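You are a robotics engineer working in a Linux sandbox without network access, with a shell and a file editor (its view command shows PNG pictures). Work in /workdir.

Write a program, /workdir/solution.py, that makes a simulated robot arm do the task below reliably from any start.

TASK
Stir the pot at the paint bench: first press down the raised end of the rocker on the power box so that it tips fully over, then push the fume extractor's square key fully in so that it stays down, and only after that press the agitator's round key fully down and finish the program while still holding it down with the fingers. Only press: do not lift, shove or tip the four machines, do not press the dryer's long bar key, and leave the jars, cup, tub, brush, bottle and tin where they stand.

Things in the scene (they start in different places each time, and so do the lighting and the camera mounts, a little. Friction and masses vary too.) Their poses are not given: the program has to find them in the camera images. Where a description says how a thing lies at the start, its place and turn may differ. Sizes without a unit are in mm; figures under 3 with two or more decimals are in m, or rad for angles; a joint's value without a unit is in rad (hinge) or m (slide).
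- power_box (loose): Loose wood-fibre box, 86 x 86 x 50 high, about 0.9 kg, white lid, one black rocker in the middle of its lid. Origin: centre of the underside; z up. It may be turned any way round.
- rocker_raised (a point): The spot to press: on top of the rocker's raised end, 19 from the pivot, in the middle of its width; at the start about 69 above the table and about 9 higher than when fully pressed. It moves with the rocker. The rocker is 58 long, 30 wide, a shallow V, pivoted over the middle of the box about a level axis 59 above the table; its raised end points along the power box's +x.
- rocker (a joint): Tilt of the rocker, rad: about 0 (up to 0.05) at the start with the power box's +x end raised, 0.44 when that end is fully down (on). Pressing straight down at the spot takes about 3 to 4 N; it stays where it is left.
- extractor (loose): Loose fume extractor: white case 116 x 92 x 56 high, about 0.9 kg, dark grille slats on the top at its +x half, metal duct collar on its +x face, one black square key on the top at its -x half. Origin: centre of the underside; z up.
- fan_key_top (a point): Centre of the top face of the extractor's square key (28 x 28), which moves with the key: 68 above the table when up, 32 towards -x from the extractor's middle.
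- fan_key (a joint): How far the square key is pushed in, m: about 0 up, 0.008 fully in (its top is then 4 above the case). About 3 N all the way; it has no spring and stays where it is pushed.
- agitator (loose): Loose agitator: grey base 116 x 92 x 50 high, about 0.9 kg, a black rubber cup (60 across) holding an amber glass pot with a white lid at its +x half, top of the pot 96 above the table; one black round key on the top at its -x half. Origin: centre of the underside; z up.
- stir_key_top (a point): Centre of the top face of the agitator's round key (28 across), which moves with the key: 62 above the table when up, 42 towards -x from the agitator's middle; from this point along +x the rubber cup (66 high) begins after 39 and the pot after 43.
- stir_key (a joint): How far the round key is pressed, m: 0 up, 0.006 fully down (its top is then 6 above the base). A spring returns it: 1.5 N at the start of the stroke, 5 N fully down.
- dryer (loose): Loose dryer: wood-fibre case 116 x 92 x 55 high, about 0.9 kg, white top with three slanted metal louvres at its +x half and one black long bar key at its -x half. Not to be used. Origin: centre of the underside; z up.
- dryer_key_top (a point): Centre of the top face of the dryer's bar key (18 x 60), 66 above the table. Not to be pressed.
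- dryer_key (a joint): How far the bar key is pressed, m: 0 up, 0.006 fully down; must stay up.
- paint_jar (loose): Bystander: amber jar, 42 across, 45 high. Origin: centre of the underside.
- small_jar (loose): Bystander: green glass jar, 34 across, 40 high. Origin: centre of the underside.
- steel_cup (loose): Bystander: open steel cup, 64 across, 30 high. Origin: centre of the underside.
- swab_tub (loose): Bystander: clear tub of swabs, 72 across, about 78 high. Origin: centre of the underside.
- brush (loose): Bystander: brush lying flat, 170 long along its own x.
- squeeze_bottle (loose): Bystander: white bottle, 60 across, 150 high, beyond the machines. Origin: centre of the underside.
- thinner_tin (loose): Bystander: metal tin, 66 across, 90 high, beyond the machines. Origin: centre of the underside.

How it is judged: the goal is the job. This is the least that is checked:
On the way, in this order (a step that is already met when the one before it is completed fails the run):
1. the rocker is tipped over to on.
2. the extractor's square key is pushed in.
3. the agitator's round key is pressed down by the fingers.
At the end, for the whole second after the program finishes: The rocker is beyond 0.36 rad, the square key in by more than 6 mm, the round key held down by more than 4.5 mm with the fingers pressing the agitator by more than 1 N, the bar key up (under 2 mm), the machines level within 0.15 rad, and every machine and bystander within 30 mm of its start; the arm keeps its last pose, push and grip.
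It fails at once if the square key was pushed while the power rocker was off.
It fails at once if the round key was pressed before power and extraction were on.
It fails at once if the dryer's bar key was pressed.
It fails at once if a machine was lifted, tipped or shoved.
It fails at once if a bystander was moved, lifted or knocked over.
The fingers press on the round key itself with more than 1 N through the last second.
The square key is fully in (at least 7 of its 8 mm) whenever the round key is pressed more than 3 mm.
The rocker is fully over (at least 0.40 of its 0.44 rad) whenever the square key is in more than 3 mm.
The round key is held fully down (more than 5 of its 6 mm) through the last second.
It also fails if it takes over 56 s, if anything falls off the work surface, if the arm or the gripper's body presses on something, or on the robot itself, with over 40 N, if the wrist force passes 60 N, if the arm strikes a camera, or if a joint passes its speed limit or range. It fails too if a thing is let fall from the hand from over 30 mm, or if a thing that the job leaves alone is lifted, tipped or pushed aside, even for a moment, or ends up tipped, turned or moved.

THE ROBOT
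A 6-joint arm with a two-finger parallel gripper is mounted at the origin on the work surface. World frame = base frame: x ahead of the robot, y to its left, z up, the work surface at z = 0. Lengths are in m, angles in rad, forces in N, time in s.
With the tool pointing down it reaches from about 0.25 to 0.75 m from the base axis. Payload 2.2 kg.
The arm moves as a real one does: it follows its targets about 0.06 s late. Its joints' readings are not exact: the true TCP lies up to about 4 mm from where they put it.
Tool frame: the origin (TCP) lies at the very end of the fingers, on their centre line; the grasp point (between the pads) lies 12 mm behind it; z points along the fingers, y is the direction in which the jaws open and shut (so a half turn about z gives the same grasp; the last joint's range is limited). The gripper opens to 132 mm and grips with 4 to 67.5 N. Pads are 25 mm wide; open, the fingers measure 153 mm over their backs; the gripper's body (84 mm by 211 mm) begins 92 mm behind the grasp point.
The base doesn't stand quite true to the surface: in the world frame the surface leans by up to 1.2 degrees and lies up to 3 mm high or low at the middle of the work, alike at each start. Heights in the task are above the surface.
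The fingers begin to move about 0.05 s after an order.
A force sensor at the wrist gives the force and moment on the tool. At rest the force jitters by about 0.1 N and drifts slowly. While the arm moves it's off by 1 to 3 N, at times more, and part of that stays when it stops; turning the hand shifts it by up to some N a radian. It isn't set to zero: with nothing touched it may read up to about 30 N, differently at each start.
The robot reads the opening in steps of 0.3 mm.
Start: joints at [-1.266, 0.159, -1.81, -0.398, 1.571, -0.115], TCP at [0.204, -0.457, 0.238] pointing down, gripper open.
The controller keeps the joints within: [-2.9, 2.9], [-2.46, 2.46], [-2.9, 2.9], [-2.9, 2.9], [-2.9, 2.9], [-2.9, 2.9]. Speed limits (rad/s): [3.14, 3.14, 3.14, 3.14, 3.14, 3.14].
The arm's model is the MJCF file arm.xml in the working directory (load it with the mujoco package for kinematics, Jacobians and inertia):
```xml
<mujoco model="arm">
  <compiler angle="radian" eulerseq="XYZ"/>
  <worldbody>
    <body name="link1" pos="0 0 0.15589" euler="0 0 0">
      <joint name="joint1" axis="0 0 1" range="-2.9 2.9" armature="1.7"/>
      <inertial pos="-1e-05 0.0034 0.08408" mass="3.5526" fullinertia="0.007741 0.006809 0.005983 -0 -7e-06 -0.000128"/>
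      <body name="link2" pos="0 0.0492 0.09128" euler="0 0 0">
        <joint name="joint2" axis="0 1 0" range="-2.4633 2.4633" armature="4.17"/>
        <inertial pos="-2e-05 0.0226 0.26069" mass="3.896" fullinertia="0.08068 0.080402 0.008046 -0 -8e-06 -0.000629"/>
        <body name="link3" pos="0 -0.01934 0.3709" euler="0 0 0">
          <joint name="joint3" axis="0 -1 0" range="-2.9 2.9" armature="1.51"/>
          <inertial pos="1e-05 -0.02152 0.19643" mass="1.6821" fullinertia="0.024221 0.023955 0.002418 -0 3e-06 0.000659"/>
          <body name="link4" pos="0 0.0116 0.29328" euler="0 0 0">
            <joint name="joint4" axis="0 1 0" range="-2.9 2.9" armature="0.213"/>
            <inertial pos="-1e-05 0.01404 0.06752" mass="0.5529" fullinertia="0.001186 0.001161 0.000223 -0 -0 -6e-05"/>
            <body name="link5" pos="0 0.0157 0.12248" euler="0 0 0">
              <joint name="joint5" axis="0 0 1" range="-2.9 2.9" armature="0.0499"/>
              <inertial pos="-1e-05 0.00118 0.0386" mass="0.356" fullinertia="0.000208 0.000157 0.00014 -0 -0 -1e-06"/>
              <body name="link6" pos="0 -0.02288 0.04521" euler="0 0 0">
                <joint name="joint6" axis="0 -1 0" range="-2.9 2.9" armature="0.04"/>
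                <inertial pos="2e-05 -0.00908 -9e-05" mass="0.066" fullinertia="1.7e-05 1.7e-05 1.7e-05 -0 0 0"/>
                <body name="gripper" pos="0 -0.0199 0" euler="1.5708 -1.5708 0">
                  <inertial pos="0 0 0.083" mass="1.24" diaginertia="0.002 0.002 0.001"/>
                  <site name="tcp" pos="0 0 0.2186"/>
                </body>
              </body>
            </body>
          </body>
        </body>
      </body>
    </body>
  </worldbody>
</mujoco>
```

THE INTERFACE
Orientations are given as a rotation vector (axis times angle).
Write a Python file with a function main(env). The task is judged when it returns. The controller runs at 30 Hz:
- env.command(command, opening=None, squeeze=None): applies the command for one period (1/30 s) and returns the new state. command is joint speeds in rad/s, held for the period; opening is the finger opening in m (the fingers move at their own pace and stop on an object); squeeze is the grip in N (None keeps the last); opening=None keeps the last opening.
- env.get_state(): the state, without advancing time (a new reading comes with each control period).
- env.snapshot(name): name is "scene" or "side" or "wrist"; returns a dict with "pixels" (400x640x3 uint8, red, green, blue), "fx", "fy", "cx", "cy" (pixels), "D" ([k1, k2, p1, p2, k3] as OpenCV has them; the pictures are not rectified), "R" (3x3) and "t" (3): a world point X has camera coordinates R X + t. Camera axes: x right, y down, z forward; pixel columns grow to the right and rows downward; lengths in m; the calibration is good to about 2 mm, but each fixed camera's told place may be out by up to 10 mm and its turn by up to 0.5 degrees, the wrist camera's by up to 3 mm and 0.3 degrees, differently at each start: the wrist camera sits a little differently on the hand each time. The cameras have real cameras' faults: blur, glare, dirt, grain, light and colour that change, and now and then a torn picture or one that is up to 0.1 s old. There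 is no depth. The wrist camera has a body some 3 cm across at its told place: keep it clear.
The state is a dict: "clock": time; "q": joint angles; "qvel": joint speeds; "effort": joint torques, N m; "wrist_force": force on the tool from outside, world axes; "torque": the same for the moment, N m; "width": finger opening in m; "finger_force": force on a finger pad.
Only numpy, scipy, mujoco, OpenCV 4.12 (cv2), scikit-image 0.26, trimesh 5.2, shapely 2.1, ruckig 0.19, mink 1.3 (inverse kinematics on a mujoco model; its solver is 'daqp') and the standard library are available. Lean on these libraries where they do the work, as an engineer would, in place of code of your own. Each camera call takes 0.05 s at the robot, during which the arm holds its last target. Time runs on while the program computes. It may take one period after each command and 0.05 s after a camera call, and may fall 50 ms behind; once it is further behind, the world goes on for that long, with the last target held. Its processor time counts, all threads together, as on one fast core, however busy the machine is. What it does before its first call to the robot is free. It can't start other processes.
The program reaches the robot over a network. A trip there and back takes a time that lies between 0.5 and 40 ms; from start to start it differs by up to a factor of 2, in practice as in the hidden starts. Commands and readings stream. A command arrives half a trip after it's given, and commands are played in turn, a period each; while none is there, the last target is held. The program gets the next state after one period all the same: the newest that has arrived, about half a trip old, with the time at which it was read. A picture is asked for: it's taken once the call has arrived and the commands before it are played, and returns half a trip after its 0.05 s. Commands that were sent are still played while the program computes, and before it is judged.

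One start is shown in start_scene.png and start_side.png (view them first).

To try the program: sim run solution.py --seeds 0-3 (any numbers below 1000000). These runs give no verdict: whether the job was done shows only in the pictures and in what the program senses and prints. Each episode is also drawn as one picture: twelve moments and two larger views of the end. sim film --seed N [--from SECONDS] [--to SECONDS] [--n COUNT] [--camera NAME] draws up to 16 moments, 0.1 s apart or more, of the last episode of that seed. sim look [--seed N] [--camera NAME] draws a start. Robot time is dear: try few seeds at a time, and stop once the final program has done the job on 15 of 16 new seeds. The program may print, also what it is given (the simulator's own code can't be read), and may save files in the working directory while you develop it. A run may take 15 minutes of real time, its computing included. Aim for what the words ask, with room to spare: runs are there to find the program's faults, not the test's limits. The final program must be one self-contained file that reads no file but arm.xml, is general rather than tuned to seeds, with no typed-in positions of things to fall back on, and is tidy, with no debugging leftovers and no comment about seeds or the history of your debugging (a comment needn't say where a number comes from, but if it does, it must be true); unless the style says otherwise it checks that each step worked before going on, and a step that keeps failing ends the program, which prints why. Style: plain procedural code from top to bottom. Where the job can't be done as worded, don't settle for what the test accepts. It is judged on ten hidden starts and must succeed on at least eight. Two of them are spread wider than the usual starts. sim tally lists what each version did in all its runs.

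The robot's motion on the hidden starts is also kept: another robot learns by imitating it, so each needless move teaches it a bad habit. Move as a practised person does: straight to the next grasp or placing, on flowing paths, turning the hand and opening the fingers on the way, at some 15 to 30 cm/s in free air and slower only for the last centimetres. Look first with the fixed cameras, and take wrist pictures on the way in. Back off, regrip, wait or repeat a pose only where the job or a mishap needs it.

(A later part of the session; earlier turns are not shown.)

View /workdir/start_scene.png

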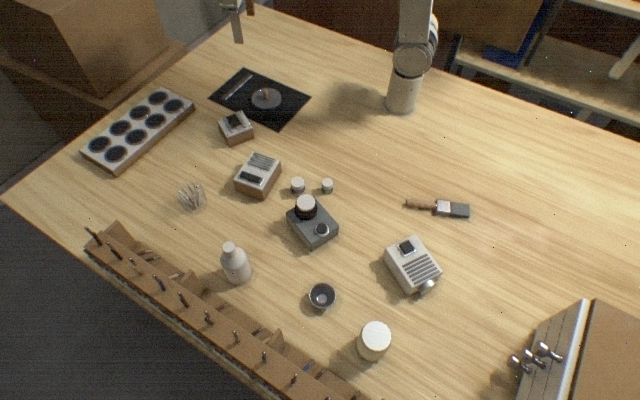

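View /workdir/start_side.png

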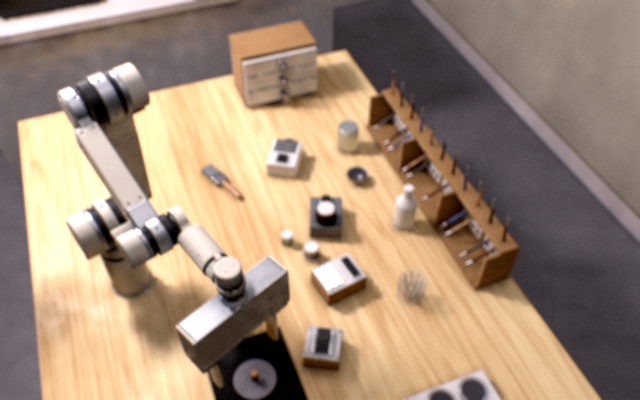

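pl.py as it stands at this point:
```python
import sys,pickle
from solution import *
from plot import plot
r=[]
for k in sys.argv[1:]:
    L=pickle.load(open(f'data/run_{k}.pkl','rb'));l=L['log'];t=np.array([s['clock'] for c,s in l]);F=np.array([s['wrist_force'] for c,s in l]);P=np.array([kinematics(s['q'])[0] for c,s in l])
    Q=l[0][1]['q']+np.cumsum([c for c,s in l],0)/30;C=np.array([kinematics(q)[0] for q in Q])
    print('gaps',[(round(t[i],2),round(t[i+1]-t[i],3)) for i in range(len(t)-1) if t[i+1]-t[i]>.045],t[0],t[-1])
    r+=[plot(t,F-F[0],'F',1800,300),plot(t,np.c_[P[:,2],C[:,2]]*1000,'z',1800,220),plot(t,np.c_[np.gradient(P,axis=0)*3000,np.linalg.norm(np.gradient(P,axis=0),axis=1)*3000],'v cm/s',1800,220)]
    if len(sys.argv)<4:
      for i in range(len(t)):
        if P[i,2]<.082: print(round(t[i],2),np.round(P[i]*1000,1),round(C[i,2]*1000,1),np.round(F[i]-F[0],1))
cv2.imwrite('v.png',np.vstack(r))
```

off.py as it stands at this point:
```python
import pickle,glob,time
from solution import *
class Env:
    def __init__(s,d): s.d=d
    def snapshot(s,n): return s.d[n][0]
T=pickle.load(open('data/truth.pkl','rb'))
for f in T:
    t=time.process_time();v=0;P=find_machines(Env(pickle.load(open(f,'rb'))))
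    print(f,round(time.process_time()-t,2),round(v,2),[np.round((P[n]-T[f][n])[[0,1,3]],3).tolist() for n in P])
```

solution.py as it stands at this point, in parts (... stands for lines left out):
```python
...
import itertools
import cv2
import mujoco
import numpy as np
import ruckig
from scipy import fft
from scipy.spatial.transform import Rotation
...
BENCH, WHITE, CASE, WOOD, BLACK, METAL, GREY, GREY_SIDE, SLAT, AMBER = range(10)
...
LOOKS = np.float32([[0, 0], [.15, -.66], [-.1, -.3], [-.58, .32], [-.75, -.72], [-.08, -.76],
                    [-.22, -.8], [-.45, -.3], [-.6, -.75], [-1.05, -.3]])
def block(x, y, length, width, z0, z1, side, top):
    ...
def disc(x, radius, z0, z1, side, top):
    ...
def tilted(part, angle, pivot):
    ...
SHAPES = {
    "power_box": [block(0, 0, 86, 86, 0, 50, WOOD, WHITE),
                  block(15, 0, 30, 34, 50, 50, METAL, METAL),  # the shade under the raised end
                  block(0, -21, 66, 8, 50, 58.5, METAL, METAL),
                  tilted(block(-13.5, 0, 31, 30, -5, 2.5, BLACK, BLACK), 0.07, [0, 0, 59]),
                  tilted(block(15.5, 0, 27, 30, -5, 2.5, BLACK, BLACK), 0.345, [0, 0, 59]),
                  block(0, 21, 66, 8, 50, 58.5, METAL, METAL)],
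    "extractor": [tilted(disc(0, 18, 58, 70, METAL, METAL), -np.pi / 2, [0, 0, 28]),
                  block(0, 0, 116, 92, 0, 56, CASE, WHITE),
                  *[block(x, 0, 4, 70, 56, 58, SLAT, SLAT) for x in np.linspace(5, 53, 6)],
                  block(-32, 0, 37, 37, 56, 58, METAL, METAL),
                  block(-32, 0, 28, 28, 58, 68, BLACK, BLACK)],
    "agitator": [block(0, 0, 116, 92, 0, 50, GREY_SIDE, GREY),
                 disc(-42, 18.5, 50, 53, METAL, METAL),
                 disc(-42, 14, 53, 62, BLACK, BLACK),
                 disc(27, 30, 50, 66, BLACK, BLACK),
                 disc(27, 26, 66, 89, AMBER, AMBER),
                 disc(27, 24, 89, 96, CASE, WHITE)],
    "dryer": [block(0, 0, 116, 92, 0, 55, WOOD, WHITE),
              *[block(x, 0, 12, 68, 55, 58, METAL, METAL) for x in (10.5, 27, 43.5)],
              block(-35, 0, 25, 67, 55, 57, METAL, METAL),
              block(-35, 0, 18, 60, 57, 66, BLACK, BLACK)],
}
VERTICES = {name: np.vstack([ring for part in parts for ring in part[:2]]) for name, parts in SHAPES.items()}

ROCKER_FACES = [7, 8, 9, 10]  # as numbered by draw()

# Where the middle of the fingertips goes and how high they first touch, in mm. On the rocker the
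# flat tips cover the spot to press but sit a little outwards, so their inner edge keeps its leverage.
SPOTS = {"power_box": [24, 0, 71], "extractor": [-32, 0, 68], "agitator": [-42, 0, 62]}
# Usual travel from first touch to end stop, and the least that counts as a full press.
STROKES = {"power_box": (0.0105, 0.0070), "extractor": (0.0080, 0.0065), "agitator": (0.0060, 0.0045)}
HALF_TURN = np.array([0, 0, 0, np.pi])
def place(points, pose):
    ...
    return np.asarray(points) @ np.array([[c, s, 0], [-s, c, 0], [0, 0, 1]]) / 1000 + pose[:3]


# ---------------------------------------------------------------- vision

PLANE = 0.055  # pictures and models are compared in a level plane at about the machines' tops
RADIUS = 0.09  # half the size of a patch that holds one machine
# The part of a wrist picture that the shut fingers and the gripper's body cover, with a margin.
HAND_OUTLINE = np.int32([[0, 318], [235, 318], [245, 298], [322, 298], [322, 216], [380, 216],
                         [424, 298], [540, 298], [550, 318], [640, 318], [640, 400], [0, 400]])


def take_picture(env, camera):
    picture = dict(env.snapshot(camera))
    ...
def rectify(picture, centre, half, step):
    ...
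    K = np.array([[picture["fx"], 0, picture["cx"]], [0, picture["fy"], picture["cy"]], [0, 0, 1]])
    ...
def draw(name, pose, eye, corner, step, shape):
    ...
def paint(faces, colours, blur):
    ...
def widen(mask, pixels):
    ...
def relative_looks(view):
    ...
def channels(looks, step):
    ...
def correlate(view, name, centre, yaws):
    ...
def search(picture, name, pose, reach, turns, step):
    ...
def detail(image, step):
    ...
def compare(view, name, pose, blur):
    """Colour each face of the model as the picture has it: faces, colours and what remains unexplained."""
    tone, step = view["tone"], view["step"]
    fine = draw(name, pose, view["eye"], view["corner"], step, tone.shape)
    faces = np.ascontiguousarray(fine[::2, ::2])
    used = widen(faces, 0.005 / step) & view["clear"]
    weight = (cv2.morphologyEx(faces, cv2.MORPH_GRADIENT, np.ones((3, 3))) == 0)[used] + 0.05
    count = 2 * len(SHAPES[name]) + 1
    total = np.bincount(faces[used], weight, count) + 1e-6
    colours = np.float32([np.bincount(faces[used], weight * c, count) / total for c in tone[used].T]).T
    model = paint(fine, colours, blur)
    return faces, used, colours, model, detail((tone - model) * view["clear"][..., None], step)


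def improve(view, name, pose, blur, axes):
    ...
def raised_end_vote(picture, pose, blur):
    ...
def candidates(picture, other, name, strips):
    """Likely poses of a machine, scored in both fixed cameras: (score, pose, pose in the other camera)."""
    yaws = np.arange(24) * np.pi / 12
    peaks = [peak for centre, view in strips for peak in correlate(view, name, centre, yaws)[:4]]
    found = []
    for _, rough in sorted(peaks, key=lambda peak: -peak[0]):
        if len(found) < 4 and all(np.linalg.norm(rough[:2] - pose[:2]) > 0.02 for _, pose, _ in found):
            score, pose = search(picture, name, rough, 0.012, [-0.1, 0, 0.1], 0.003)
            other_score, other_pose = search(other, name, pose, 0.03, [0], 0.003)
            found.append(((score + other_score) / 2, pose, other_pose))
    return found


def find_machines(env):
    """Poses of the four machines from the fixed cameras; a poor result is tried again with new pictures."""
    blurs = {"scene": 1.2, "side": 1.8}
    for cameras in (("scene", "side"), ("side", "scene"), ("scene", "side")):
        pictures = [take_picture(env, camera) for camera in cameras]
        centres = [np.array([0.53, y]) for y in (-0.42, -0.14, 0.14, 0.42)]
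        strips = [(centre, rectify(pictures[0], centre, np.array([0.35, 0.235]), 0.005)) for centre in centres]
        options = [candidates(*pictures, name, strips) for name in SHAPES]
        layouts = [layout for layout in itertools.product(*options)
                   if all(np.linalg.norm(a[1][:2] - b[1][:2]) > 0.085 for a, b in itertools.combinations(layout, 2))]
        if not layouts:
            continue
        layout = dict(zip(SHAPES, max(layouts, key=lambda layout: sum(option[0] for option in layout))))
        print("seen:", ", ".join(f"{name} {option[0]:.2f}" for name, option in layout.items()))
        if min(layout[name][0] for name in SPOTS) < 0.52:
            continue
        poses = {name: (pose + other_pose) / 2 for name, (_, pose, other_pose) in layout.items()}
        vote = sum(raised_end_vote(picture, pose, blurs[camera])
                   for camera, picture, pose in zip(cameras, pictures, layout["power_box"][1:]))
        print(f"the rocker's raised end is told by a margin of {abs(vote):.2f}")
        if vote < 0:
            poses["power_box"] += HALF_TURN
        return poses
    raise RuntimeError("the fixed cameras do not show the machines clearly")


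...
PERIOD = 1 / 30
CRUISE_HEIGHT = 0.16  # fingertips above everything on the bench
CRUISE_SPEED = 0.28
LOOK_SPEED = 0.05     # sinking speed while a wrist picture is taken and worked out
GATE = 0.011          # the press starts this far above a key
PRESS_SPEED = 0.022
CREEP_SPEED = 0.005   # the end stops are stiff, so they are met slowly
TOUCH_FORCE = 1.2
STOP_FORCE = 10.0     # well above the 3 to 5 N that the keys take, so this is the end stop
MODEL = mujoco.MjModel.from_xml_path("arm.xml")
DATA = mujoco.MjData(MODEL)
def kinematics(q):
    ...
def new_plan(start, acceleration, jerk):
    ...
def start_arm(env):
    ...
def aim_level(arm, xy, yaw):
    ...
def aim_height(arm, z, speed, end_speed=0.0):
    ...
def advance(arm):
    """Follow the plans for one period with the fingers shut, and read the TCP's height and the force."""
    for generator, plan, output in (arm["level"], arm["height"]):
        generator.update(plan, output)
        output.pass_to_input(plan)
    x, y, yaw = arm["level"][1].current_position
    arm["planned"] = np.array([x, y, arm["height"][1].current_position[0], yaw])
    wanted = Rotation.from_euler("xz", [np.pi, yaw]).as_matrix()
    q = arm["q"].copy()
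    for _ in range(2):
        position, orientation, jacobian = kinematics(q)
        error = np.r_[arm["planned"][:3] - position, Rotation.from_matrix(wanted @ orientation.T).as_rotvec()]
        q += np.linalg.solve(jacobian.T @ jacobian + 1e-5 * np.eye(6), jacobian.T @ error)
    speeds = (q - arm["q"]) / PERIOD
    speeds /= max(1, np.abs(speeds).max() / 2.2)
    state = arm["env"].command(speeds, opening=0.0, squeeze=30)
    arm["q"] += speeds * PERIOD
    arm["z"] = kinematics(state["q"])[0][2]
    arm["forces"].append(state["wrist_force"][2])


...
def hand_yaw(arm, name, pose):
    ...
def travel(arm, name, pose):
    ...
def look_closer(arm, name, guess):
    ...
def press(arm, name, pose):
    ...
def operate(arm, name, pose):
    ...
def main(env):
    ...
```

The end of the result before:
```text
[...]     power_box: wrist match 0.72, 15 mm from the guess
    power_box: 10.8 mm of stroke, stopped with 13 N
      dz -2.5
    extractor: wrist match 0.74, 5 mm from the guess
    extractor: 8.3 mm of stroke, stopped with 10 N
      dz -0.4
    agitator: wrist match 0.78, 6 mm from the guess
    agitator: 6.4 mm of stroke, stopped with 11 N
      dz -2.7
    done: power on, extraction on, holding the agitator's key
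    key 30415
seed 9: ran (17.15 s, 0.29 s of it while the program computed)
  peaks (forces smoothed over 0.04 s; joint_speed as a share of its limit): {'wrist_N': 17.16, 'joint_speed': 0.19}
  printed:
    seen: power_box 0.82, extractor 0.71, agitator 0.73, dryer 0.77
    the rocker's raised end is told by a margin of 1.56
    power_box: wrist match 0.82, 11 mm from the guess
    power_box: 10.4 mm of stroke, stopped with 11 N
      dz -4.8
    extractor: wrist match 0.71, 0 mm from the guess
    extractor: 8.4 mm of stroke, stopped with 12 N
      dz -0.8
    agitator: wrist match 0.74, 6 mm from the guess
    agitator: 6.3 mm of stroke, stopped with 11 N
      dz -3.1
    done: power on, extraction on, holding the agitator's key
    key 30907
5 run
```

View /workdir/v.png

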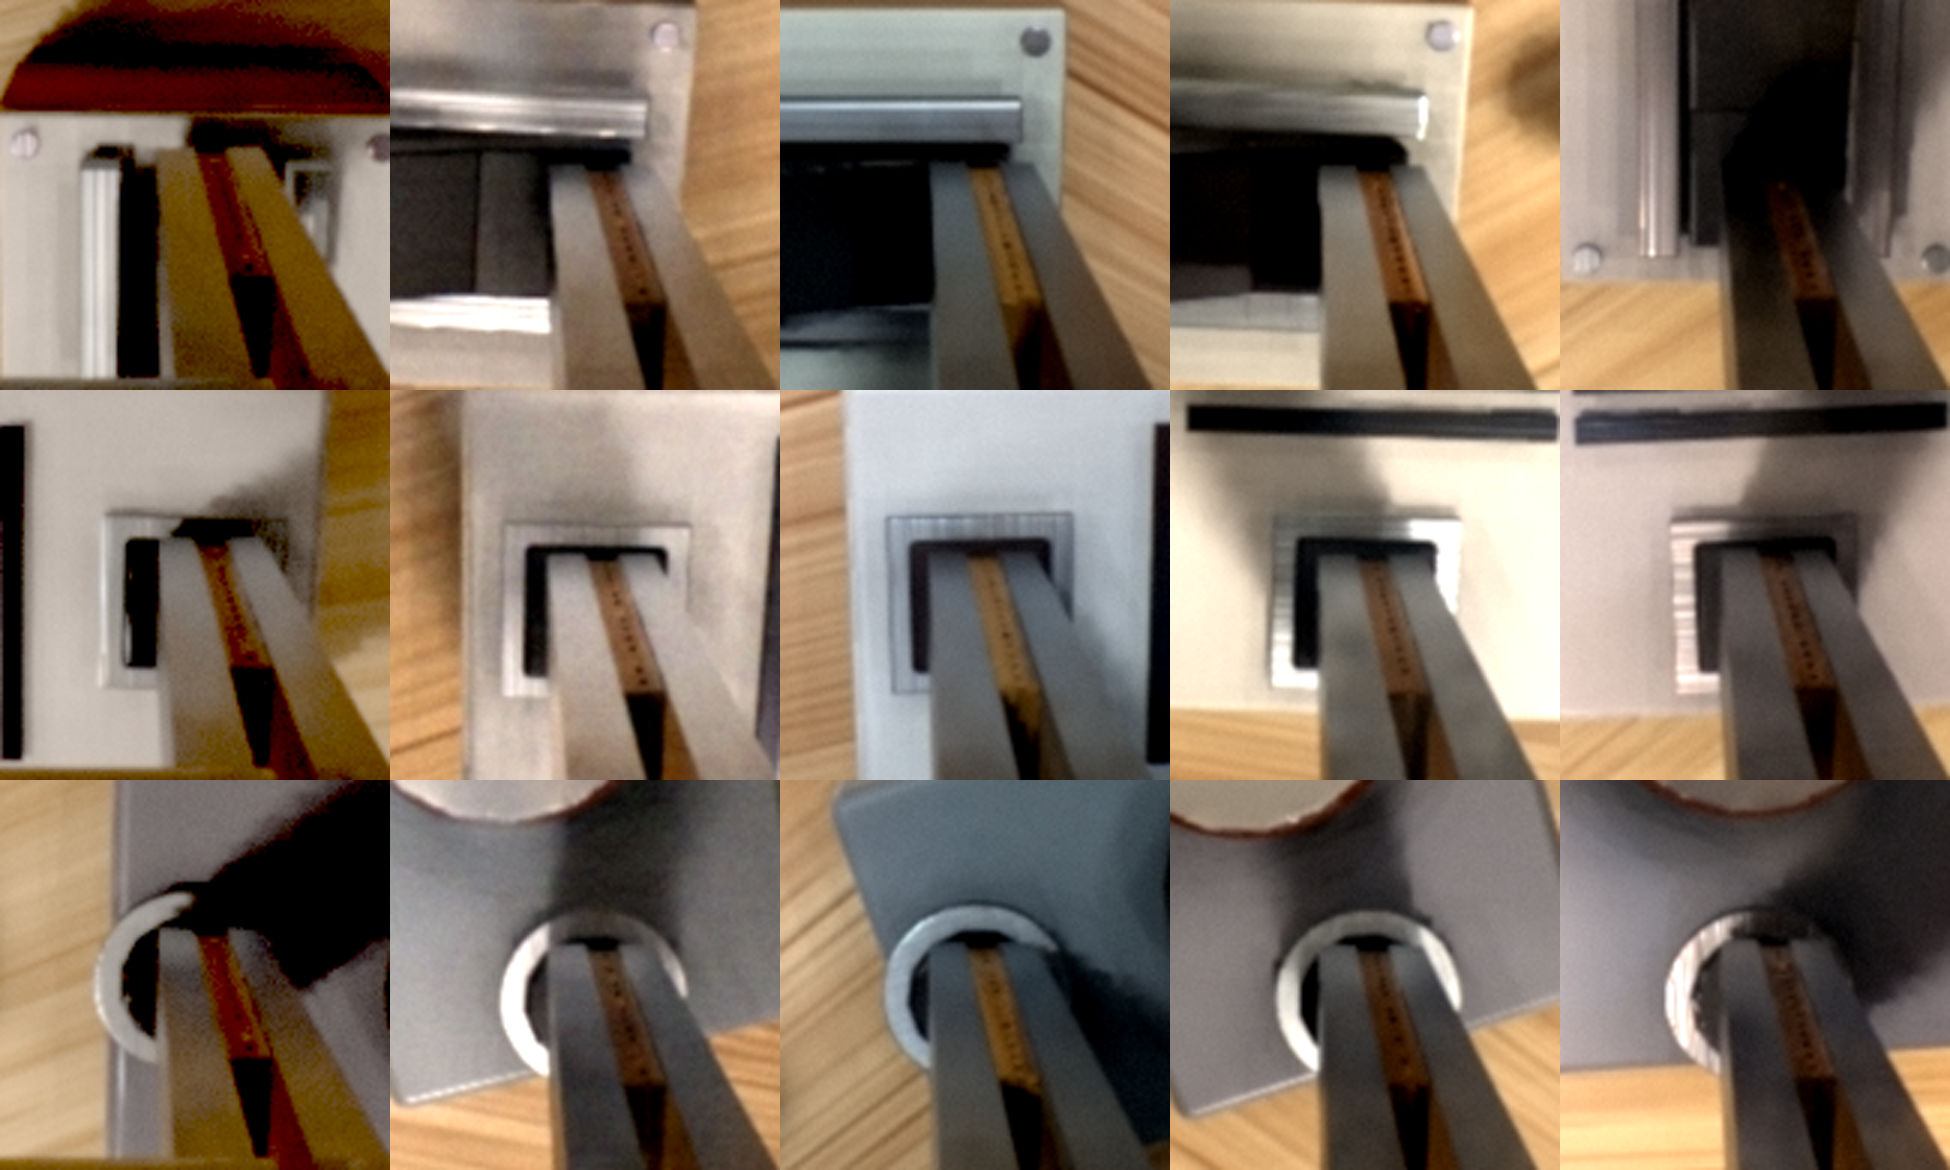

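```bash
cd /workdir; python - <<'E'
s=open('solution.py').read()
def rep(a,b):
    global s
    assert a in s,a
    s=s.replace(a,b)
rep('''    for cameras in (("scene", "side"), ("side", "scene"), ("scene", "side")):
''','''    # The last try asks for less, since the arm may hide a machine from one of the cameras.
    for cameras, enough in ((("scene", "side"), 0.55), (("side", "scene"), 0.55), (("scene", "side"), 0.42)):
''')
rep("for name in SPOTS) < 0.52:","for name in SPOTS) < enough:")
rep('''            found.append(((score + other_score) / 2, pose, other_pose))''','''            found.append(((score + other_score) / 2, pose, other_pose if other_score > 0.4 else pose))''')
open('solution.py','w').write(s)
E
cat > wrap3.txt <<'E'
_fm=find_machines
def find_machines(env):
    P=_fm(env);P['power_box']+=HALF_TURN;return P
E
cat solution.py wrap3.txt wrap.txt > dev.py; sim run dev.py --seeds 10-11 | tee o.txt | grep -v drawn; python pl.py $(grep key\ [0-9] o.txt | awk '{print $2}') | grep gaps
cat > t7.py <<'E'
import pickle
from solution import *
import io,contextlib
T=pickle.load(open('data/truth.pkl','rb'));rng=np.random.default_rng(0)
class Env:
    def __init__(s,d,m): s.d=d;s.m=m
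    def snapshot(s,n):
        p=dict(s.d[n][0]);p['pixels']=np.uint8(np.clip(s.m(n,np.float32(p['pixels'])),0,255));return p
for nm,m in dict(dark=lambda n,a:a*.35+rng.normal(0,3,a.shape),bright=lambda n,a:a*1.5,blur=lambda n,a:cv2.GaussianBlur(a,(0,0),1.2),noside=lambda n,a:a if n=='scene' else a[::-1,::-1]).items():
    out=[]
    for f in T:
        d=pickle.load(open(f,'rb'))
        with contextlib.redirect_stdout(io.StringIO()):
            A=find_machines(Env(d,lambda n,a:a))
            try:B=find_machines(Env(d,m));out.append(''.join('.' if np.linalg.norm((A[n]-B[n])[:2])<.02 and np.cos(A[n][3]-B[n][3])>.97 else n[0] for n in SPOTS))
            except RuntimeError:out.append('STOP')
    print(nm,out)
E
OMP_NUM_THREADS=1 python t7.py
```

View /workdir/v.png

```text
seed 10: ran (19.71 s, 0.18 s of it while the program computed)
  peaks (forces smoothed over 0.04 s; joint_speed as a share of its limit): {'wrist_N': 30.25, 'joint_speed': 0.23}
  printed:
    seen: power_box 0.84, extractor 0.70, agitator 0.79, dryer 0.75
    the rocker's raised end is told by a margin of 1.30
    power_box: wrist match 0.58, 9 mm from the guess
    power_box: 1.0 mm of stroke, stopped with 22 N
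    power_box: wrist match 0.82, 2 mm from the guess
    power_box: 11.3 mm of stroke, stopped with 13 N
    extractor: wrist match 0.64, 4 mm from the guess
    extractor: 7.9 mm of stroke, stopped with 12 N
    agitator: wrist match 0.81, 4 mm from the guess
    agitator: 6.1 mm of stroke, stopped with 10 N
    done: power on, extraction on, holding the agitator's key
    key 31675
seed 11: ran (22.2 s, 0.24 s of it while the program computed)
  peaks (forces smoothed over 0.04 s; joint_speed as a share of its limit): {'wrist_N': 18.39, 'joint_speed': 0.31}
  printed:
    seen: power_box 0.77, extractor 0.62, agitator 0.78, dryer 0.78
    the rocker's raised end is told by a margin of 1.88
    power_box: wrist match 0.70, 3 mm from the guess
    power_box: 0.7 mm of stroke, stopped with 14 N
    power_box: wrist match 0.76, 1 mm from the guess
    power_box: 10.8 mm of stroke, stopped with 14 N
    extractor: wrist match 0.66, 9 mm from the guess
    extractor: 8.1 mm of stroke, stopped with 11 N
    agitator: wrist match 0.68, 5 mm from the guess
    agitator: 6.1 mm of stroke, stopped with 12 N
    done: power on, extraction on, holding the agitator's key
    key 30693
2 run
gaps [(np.float64(2.52), np.float64(0.083)), (np.float64(5.38), np.float64(0.092)), (np.float64(10.1), np.float64(0.083)), (np.float64(15.08), np.float64(0.092))] 0.325 18.4083
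gaps [(np.float64(2.95), np.float64(0.083)), (np.float64(6.9), np.float64(0.092)), (np.float64(12.02), np.float64(0.083)), (np.float64(16.27), np.float64(0.092))] 0.3833 20.9
dark ['...', '...', '...', '...', '...', '...', '...', '...', '...', '...', '...', '...', '...', '...']
bright ['...', '...', '...', '...', '...', '...', '...', '...', '...', '...', '...', '...', '...', '...']
blur ['...', '...', '...', '...', '...', '...', '...', '...', '...', '...', '...', '...', '...', '...']
noside ['STOP', 'STOP', '...', 'STOP', 'STOP', 'STOP', '...', 'STOP', 'STOP', 'STOP', 'STOP', 'STOP', '...', '...']
```

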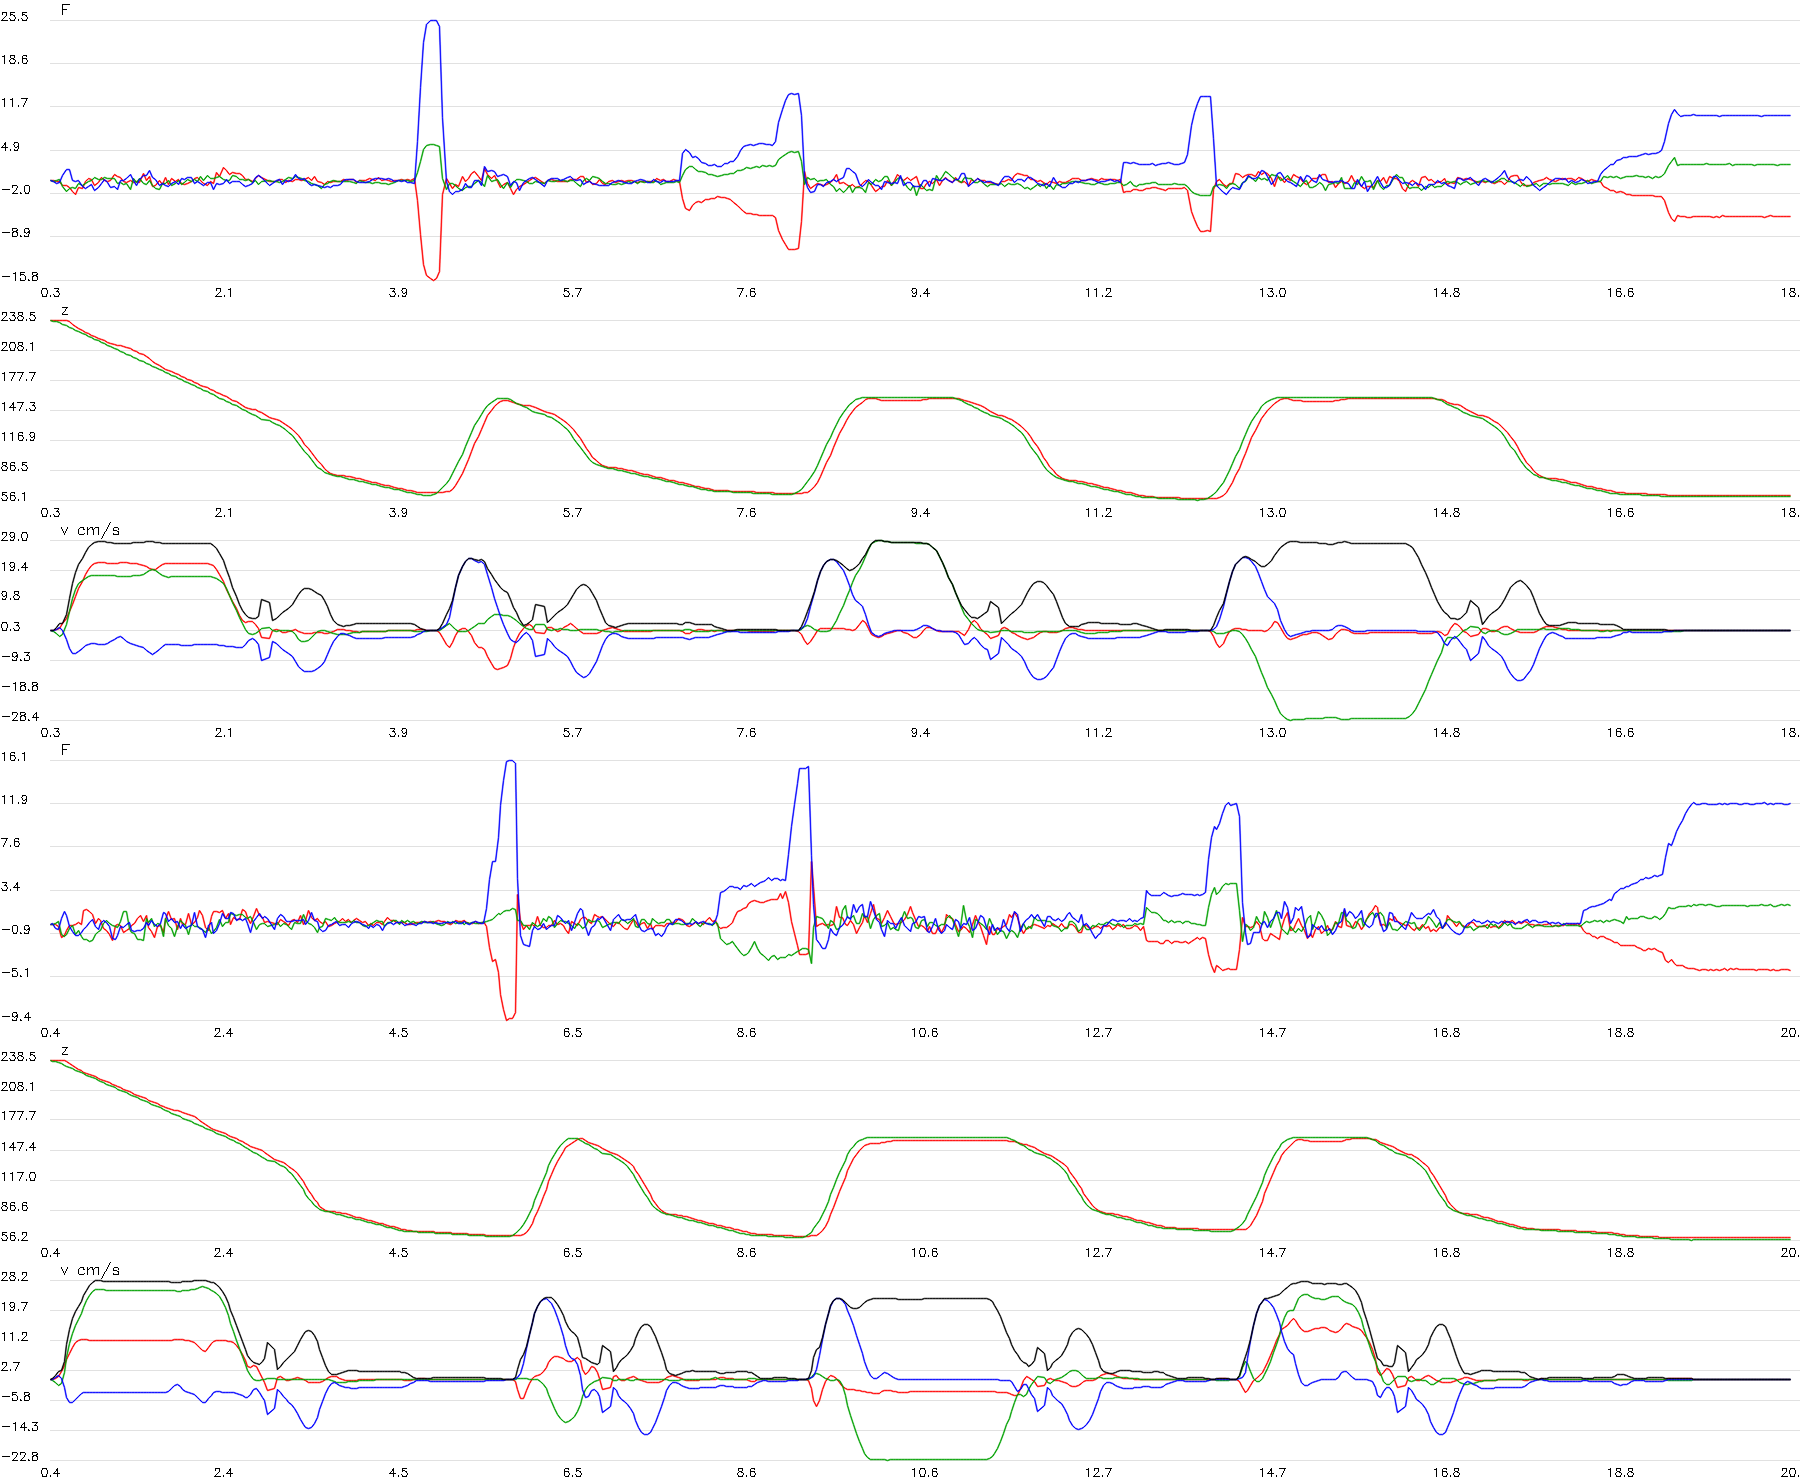

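```bash
cd /workdir; python - <<'E'
s=open('solution.py').read()
def rep(a,b):
    global s
    assert a in s,a
    s=s.replace(a,b)
rep('''            found.append(((score + other_score) / 2, pose, other_pose if other_score > 0.4 else pose))''','''            if other_score < CHANCE:  # hidden from the other camera, or not there
                other_score, other_pose = CHANCE, pose
            found.append(((score + other_score) / 2, pose, other_pose))''')
rep('"side"), 0.42))','"side"), 0.48))')
rep('''# The part of a wrist''','''CHANCE = 0.4   # a correlation that any clutter reaches
# The part of a wrist''')
rep('''        error = np.r_[arm["planned"][:3] - position, Rotation.from_matrix(wanted @ orientation.T).as_rotvec()]
''','''        turn = Rotation.from_matrix(wanted @ orientation.T).as_rotvec()
        error = np.r_[arm["planned"][:3] - position, turn]
''')
rep('''as the picture has it: faces, colours and what remains unexplained."""''','''as the picture has it.

    Returns the face numbers, the pixels in use, the colours, the coloured model and the residual.
    """''')
rep('''}
VERTICES = {name: np.vstack([ring for part in parts for ring in part[:2]]) for name, parts in SHAPES.items()}

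ROCKER''','''}
VERTICES = {name: np.vstack([ring for part in parts for ring in part[:2]]) for name, parts in SHAPES.items()}
ROCKER''')
rep('''        centres = [np''','''        # The arm's reach is searched in strips, as the angle of view changes across it.
        centres = [np''')
rep('''    blurs = {"scene": 1.2, "side": 1.8}''','''    blurs = {"scene": 1.2, "side": 1.8}  # in pixels of the patch''')
open('solution.py','w').write(s)
E
OMP_NUM_THREADS=1 python t7.py; sed -n '205,470p' solution.py; sim run solution.py --seeds 100-103
```

```text
dark ['...', '...', '...', '...', '...', '...', '...', '...', '...', '...', '...', '...', '...', '...']
bright ['...', '...', '...', '...', '...', '...', '...', '...', '...', '...', '...', '...', '...', '...']
blur ['...', '...', '...', '...', '...', '...', '...', '...', '...', '...', '...', '...', '...', '...']
noside ['...', '...', '...', '...', 'STOP', '...', '...', '...', '...', '...', '...', '...', '...', '...']
    count = 2 * len(SHAPES[name]) + 1
    total = np.bincount(faces[used], weight, count) + 1e-6
    colours = np.float32([np.bincount(faces[used], weight * c, count) / total for c in tone[used].T]).T
    model = paint(fine, colours, blur)
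    return faces, used, colours, model, detail((tone - model) * view["clear"][..., None], step)


def improve(view, name, pose, blur, axes):
    """One robust Gauss-Newton step on the given axes of the pose."""
    step = view["step"]
    _, used, colours, model, residual = compare(view, name, pose, blur)
    nudges = step * np.diag([1, 1, 4, 20])[axes]
    columns = []
    for axis, nudge in zip(axes, nudges):
        if axis < 2:
            change = -cv2.Sobel(model, -1, 1 - axis, axis, scale=1 / 8)
        else:
            ahead, behind = (paint(draw(name, pose + d, view["eye"], view["corner"], step, model.shape), colours, blur)
                             for d in (nudge / 2, -nudge / 2))
            change = ahead - behind
        columns.append(detail(change, step).reshape(-1, 3).compress(used.ravel(), axis=0).ravel())
    J, r = np.array(columns), residual[used].ravel()
    weighted = J / (1 + (r / (2 * r.std() + 1e-6)) ** 2)
    move = np.linalg.solve(weighted @ J.T + 1e-3 * np.eye(len(axes)), weighted @ r)
    return pose + np.clip(move, -2, 2) @ nudges


def raised_end_vote(picture, pose, blur):
    """Positive if the rocker looks raised at +x of the pose, negative if at -x."""
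    view = rectify(picture, pose, RADIUS, 0.0015)
    fits = []
    for trial in (pose, pose + HALF_TURN):
        for _ in range(5):
            trial = improve(view, "power_box", trial, blur, [0, 1, 3])
        faces, _, _, _, residual = compare(view, "power_box", trial, blur)
        fits.append((np.isin(faces, ROCKER_FACES), residual))
    around = widen(fits[0][0] | fits[1][0], 2) & view["clear"]
    same, turned = ((residual[around] ** 2).sum() + 1e-6 for _, residual in fits)
    return np.log(turned / same)


def candidates(picture, other, name, strips):
    """Likely poses of a machine, scored in both fixed cameras: (score, pose, pose in the other camera)."""
    yaws = np.arange(24) * np.pi / 12
    peaks = [peak for centre, view in strips for peak in correlate(view, name, centre, yaws)[:4]]
    found = []
    for _, rough in sorted(peaks, key=lambda peak: -peak[0]):
        if len(found) < 4 and all(np.linalg.norm(rough[:2] - pose[:2]) > 0.02 for _, pose, _ in found):
            score, pose = search(picture, name, rough, 0.012, [-0.1, 0, 0.1], 0.003)
            other_score, other_pose = search(other, name, pose, 0.03, [0], 0.003)
            if other_score < CHANCE:  # hidden from the other camera, or not there
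                other_score, other_pose = CHANCE, pose
            found.append(((score + other_score) / 2, pose, other_pose))
    return found


def find_machines(env):
    """Poses of the four machines from the fixed cameras; a poor result is tried again with new pictures."""
    blurs = {"scene": 1.2, "side": 1.8}  # in pixels of the patch
    # The last try asks for less, since the arm may hide a machine from one of the cameras.
    for cameras, enough in ((("scene", "side"), 0.55), (("side", "scene"), 0.55), (("scene", "side"), 0.48)):
        pictures = [take_picture(env, camera) for camera in cameras]
        # The arm's reach is searched in strips, as the angle of view changes across it.
        centres = [np.array([0.53, y]) for y in (-0.42, -0.14, 0.14, 0.42)]
        strips = [(centre, rectify(pictures[0], centre, np.array([0.35, 0.235]), 0.005)) for centre in centres]
        options = [candidates(*pictures, name, strips) for name in SHAPES]
        layouts = [layout for layout in itertools.product(*options)
                   if all(np.linalg.norm(a[1][:2] - b[1][:2]) > 0.085 for a, b in itertools.combinations(layout, 2))]
        if not layouts:
            continue
        layout = dict(zip(SHAPES, max(layouts, key=lambda layout: sum(option[0] for option in layout))))
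        print("seen:", ", ".join(f"{name} {option[0]:.2f}" for name, option in layout.items()))
        if min(layout[name][0] for name in SPOTS) < enough:
            continue
        poses = {name: (pose + other_pose) / 2 for name, (_, pose, other_pose) in layout.items()}
        vote = sum(raised_end_vote(picture, pose, blurs[camera])
                   for camera, picture, pose in zip(cameras, pictures, layout["power_box"][1:]))
        print(f"the rocker's raised end is told by a margin of {abs(vote):.2f}")
        if vote < 0:
            poses["power_box"] += HALF_TURN
        return poses
    raise RuntimeError("the fixed cameras do not show the machines clearly")


# ---------------------------------------------------------------- arm

PERIOD = 1 / 30
CRUISE_HEIGHT = 0.16  # fingertips above everything on the bench
CRUISE_SPEED = 0.28
LOOK_SPEED = 0.05     # sinking speed while a wrist picture is taken and worked out
GATE = 0.011          # the press starts this far above a key
PRESS_SPEED = 0.022
CREEP_SPEED = 0.005   # the end stops are stiff, so they are met slowly
TOUCH_FORCE = 1.2
STOP_FORCE = 10.0     # well above the 3 to 5 N that the keys take, so this is the end stop
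MODEL = mujoco.MjModel.from_xml_path("arm.xml")
DATA = mujoco.MjData(MODEL)


def kinematics(q):
    """Position, orientation and Jacobian of the TCP."""
    DATA.qpos[:] = q
    mujoco.mj_kinematics(MODEL, DATA)
    mujoco.mj_comPos(MODEL, DATA)
    jacobian = np.zeros((6, 6))
    mujoco.mj_jacSite(MODEL, DATA, jacobian[:3], jacobian[3:], MODEL.site("tcp").id)
    return DATA.site("tcp").xpos.copy(), DATA.site("tcp").xmat.reshape(3, 3).copy(), jacobian


def new_plan(start, acceleration, jerk):
    """A jerk-limited motion whose goal may change at any time: (generator, input, output)."""
    plan = ruckig.InputParameter(len(start))
    plan.current_position = plan.target_position = start
    plan.max_velocity, plan.max_acceleration, plan.max_jerk = [1] * len(start), acceleration, jerk
    return ruckig.Ruckig(len(start), PERIOD), plan, ruckig.OutputParameter(len(start))


def start_arm(env):
    """The arm's record. Level motion (x, y, yaw) and height are planned apart, so that they can overlap."""
    state = env.get_state()
    (x, y, z), orientation, _ = kinematics(state["q"])
    yaw = np.arctan2(orientation[1, 0], orientation[0, 0])
    return {"env": env, "q": np.array(state["q"]), "planned": np.array([x, y, z, yaw]), "z": z,
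            "level": new_plan([x, y, yaw], [0.7, 0.7, 3], [4, 4, 15]), "height": new_plan([z], [0.7], [5]),
            "forces": [state["wrist_force"][2]]}


def aim_level(arm, xy, yaw):
    """Head for xy and yaw in a straight line; returns the time that will take."""
    generator, plan, _ = arm["level"]
    way = np.abs(xy - arm["planned"][:2]) + 1e-6
    speed = CRUISE_SPEED * way.max() / np.linalg.norm(way)
    plan.target_position, plan.max_velocity = [*xy, yaw], [speed, speed, 1.2]
    trajectory = ruckig.Trajectory(3)
    generator.calculate(plan, trajectory)
    return trajectory.duration


def aim_height(arm, z, speed, end_speed=0.0):
    """Head for height z, arriving with a downward end_speed."""
    plan = arm["height"][1]
    plan.target_position, plan.max_velocity, plan.target_velocity = [z], [speed], [-end_speed]


def advance(arm):
    """Follow the plans for one period with the fingers shut, and read the TCP's height and the force."""
    for generator, plan, output in (arm["level"], arm["height"]):
        generator.update(plan, output)
        output.pass_to_input(plan)
    x, y, yaw = arm["level"][1].current_position
    arm["planned"] = np.array([x, y, arm["height"][1].current_position[0], yaw])
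    wanted = Rotation.from_euler("xz", [np.pi, yaw]).as_matrix()
    q = arm["q"].copy()
    for _ in range(2):
        position, orientation, jacobian = kinematics(q)
        turn = Rotation.from_matrix(wanted @ orientation.T).as_rotvec()
        error = np.r_[arm["planned"][:3] - position, turn]
        q += np.linalg.solve(jacobian.T @ jacobian + 1e-5 * np.eye(6), jacobian.T @ error)
    speeds = (q - arm["q"]) / PERIOD
    speeds /= max(1, np.abs(speeds).max() / 2.2)
    state = arm["env"].command(speeds, opening=0.0, squeeze=30)
    arm["q"] += speeds * PERIOD
    arm["z"] = kinematics(state["q"])[0][2]
    arm["forces"].append(state["wrist_force"][2])


# ---------------------------------------------------------------- the job

def hand_yaw(arm, name, pose):
    """Square to the rocker or the square key with the camera outwards; no wrist turn for the round key."""
    here, bearing = arm["planned"], np.arctan2(pose[1], pose[0])
    if name == "agitator":
        return here[3] + bearing - np.arctan2(here[1], here[0])
    return bearing + (pose[3] - bearing + np.pi / 4) % (np.pi / 2) - np.pi / 4


def travel(arm, name, pose):
    """Lift off, cross to above the key and begin to sink."""
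    xy = place(SPOTS[name], pose)[:2]
    aim_height(arm, CRUISE_HEIGHT, 0.25)
    while arm["planned"][2] < 0.085:
        advance(arm)
    duration = aim_level(arm, xy, hand_yaw(arm, name, pose))
    drop = arm["planned"][2] - CRUISE_HEIGHT
    if drop > 0:  # starting from higher up, come down on the way
        aim_height(arm, CRUISE_HEIGHT - 0.02, max(drop / max(duration - 0.4, 0.5), 0.02))
    while np.linalg.norm(arm["planned"][:2] - xy) > 0.02 or arm["planned"][2] < CRUISE_HEIGHT - 0.01:
        advance(arm)
    aim_height(arm, 0.115, LOOK_SPEED)
    while np.linalg.norm(arm["planned"][:2] - xy) > 0.0002:
        advance(arm)
    for _ in range(6):  # the arm lags and a picture may be old, so let the sideways motion die out
        advance(arm)


def look_closer(arm, name, guess):
    """The machine's pose from a wrist picture, worked out in slices while the hand sinks."""
    for _ in range(4):
        picture = take_picture(arm["env"], "wrist")
        score, pose = search(picture, name, guess, 0.03, [-0.06, 0, 0.06], 0.002)
        view = rectify(picture, pose, RADIUS, 0.00125)
        for axes in ([0, 1, 3], [0, 1, 2, 3], [0, 1, 2, 3]):
            advance(arm)
            for _ in range(2):
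                pose = improve(view, name, pose, 0.75, axes)
        # Checked against touch, the fit puts a machine about 1.8 % too far along the line of sight.
        pose[:3] += 0.018 * (view["eye"] - place(SPOTS[name], pose))
        print(f"{name}: wrist match {score:.2f}, {np.linalg.norm((pose - guess)[:2]) * 1000:.0f} mm from the guess")
        if score > 0.33 and abs(pose[2]) < 0.022 and abs(pose[3] - guess[3]) < 0.2:
            return pose
    raise RuntimeError(f"the wrist camera does not show the {name} where it should be")


def press(arm, name, pose):
    """Go down on the key until its end stop is felt, and stay there. Returns the heights of touch and stop."""
    spot, stroke = place(SPOTS[name], pose), STROKES[name][0]
    lowest = spot[2] - stroke - 0.012
    duration = aim_level(arm, spot[:2], arm["planned"][3])
    drop = arm["planned"][2] - spot[2] - GATE
    aim_height(arm, spot[2] + GATE, np.clip(drop / (duration + 0.01), 0.04, 0.15), PRESS_SPEED)
    free_air = arm["forces"][-8:]
    while arm["planned"][2] > spot[2] + GATE:
        advance(arm)
        free_air.append(arm["forces"][-1])
    zero = np.median(free_air)

    felt, steady = 0.0, 0  # travel under load; periods for which the end stop has been felt
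    while steady < (8 if name == "agitator" else 2):
        if arm["planned"][2] < lowest + 0.001:
            raise RuntimeError(f"no end stop was felt on the {name}")
        if steady:
            aim_height(arm, arm["planned"][2], CREEP_SPEED)
        else:
            left = stroke - felt if felt > 0.001 else arm["z"] - (spot[2] - stroke)
            aim_height(arm, lowest, np.clip(5 * (left - 0.0012), CREEP_SPEED, PRESS_SPEED))
        before = arm["z"]
        advance(arm)
        force = arm["forces"][-1] - zero
        if force > TOUCH_FORCE:
            felt += before - arm["z"]
        elif felt < 0.002:
            felt = 0.0
        steady = steady + 1 if force > STOP_FORCE else 0
    print(f"{name}: {felt * 1000:.1f} mm of stroke, stopped with {force:.0f} N")
    return arm["z"] + felt, arm["z"]


def operate(arm, name, pose):
    """Press a machine's key through its full stroke; returns the machine's pose as the wrist camera saw it."""
    top = -np.inf
    for _ in range(3):
        travel(arm, name, pose)
        pose = look_closer(arm, name, pose)
        touch, stop = press(arm, name, pose)
        top = max(top, touch)
        if top - stop >= STROKES[name][1]:
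            return pose
        if name == "power_box" and top - stop < 0.003:
            pose = pose + HALF_TURN  # that end was already down, so the other is the raised one
    raise RuntimeError(f"the key of the {name} does not go through its full stroke")


def main(env):
    try:
        poses = find_machines(env)
        arm = start_arm(env)
seed 100: ran (17.27 s, 0.31 s of it while the program computed)
  peaks (forces smoothed over 0.04 s; joint_speed as a share of its limit): {'wrist_N': 16.27, 'joint_speed': 0.27}
  printed:
    seen: power_box 0.75, extractor 0.71, agitator 0.79, dryer 0.79
    the rocker's raised end is told by a margin of 0.62
    power_box: wrist match 0.69, 11 mm from the guess
    power_box: 11.3 mm of stroke, stopped with 12 N
    extractor: wrist match 0.73, 2 mm from the guess
    extractor: 7.9 mm of stroke, stopped with 10 N
    agitator: wrist match 0.76, 5 mm from the guess
    agitator: 6.4 mm of stroke, stopped with 11 N
    done: power on, extraction on, holding the agitator's key
seed 101: ran (16.72 s, 0.32 s of it while the program computed)
  peaks (forces smoothed over 0.04 s; joint_speed as a share of its limit): {'wrist_N': 13.96, 'joint_speed': 0.42}
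  printed:
    seen: power_box 0.81, extractor 0.68, agitator 0.76, dryer 0.75
    the rocker's raised end is told by a margin of 0.84
    power_box: wrist match 0.82, 8 mm from the guess
    power_box: 11.1 mm of stroke, stopped with 11 N
    extractor: wrist match 0.69, 4 mm from the guess
    extractor: 7.7 mm of stroke, stopped with 11 N
    agitator: wrist match 0.65, 2 mm from the guess
    agitator: 5.7 mm of stroke, stopped with 12 N
    done: power on, extraction on, holding the agitator's key
seed 102: ran (14.98 s, 0.48 s of it while the program computed)
  peaks (forces smoothed over 0.04 s; joint_speed as a share of its limit): {'wrist_N': 15.15, 'joint_speed': 0.23}
  printed:
    seen: power_box 0.80, extractor 0.70, agitator 0.78, dryer 0.70
    the rocker's raised end is told by a margin of 1.65
    power_box: wrist match 0.74, 10 mm from the guess
    power_box: 10.9 mm of stroke, stopped with 12 N
    extractor: wrist match 0.56, 2 mm from the guess
    extractor: 7.8 mm of stroke, stopped with 11 N
    agitator: wrist match 0.77, 4 mm from the guess
    agitator: 6.3 mm of stroke, stopped with 11 N
    done: power on, extraction on, holding the agitator's key
seed 103: ran (14.63 s, 0.33 s of it while the program computed)
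  peaks (forces smoothed over 0.04 s; joint_speed as a share of its limit): {'wrist_N': 14.69, 'joint_speed': 0.2}
  printed:
    seen: power_box 0.70, extractor 0.67, agitator 0.64, dryer 0.62
    the rocker's raised end is told by a margin of 1.60
    power_box: wrist match 0.75, 7 mm from the guess
    power_box: 10.6 mm of stroke, stopped with 11 N
    extractor: wrist match 0.57, 3 mm from the guess
    extractor: 7.9 mm of stroke, stopped with 11 N
    agitator: wrist match 0.73, 4 mm from the guess
    agitator: 6.2 mm of stroke, stopped with 13 N
    done: power on, extraction on, holding the agitator's key
seed 100 drawn, picture: /workdir/pics/film_34_100.png
seed 101 drawn, picture: /workdir/pics/film_34_101.png
seed 102 drawn, picture: /workdir/pics/film_34_102.png
seed 103 drawn, picture: /workdir/pics/film_34_103.png
4 run
```

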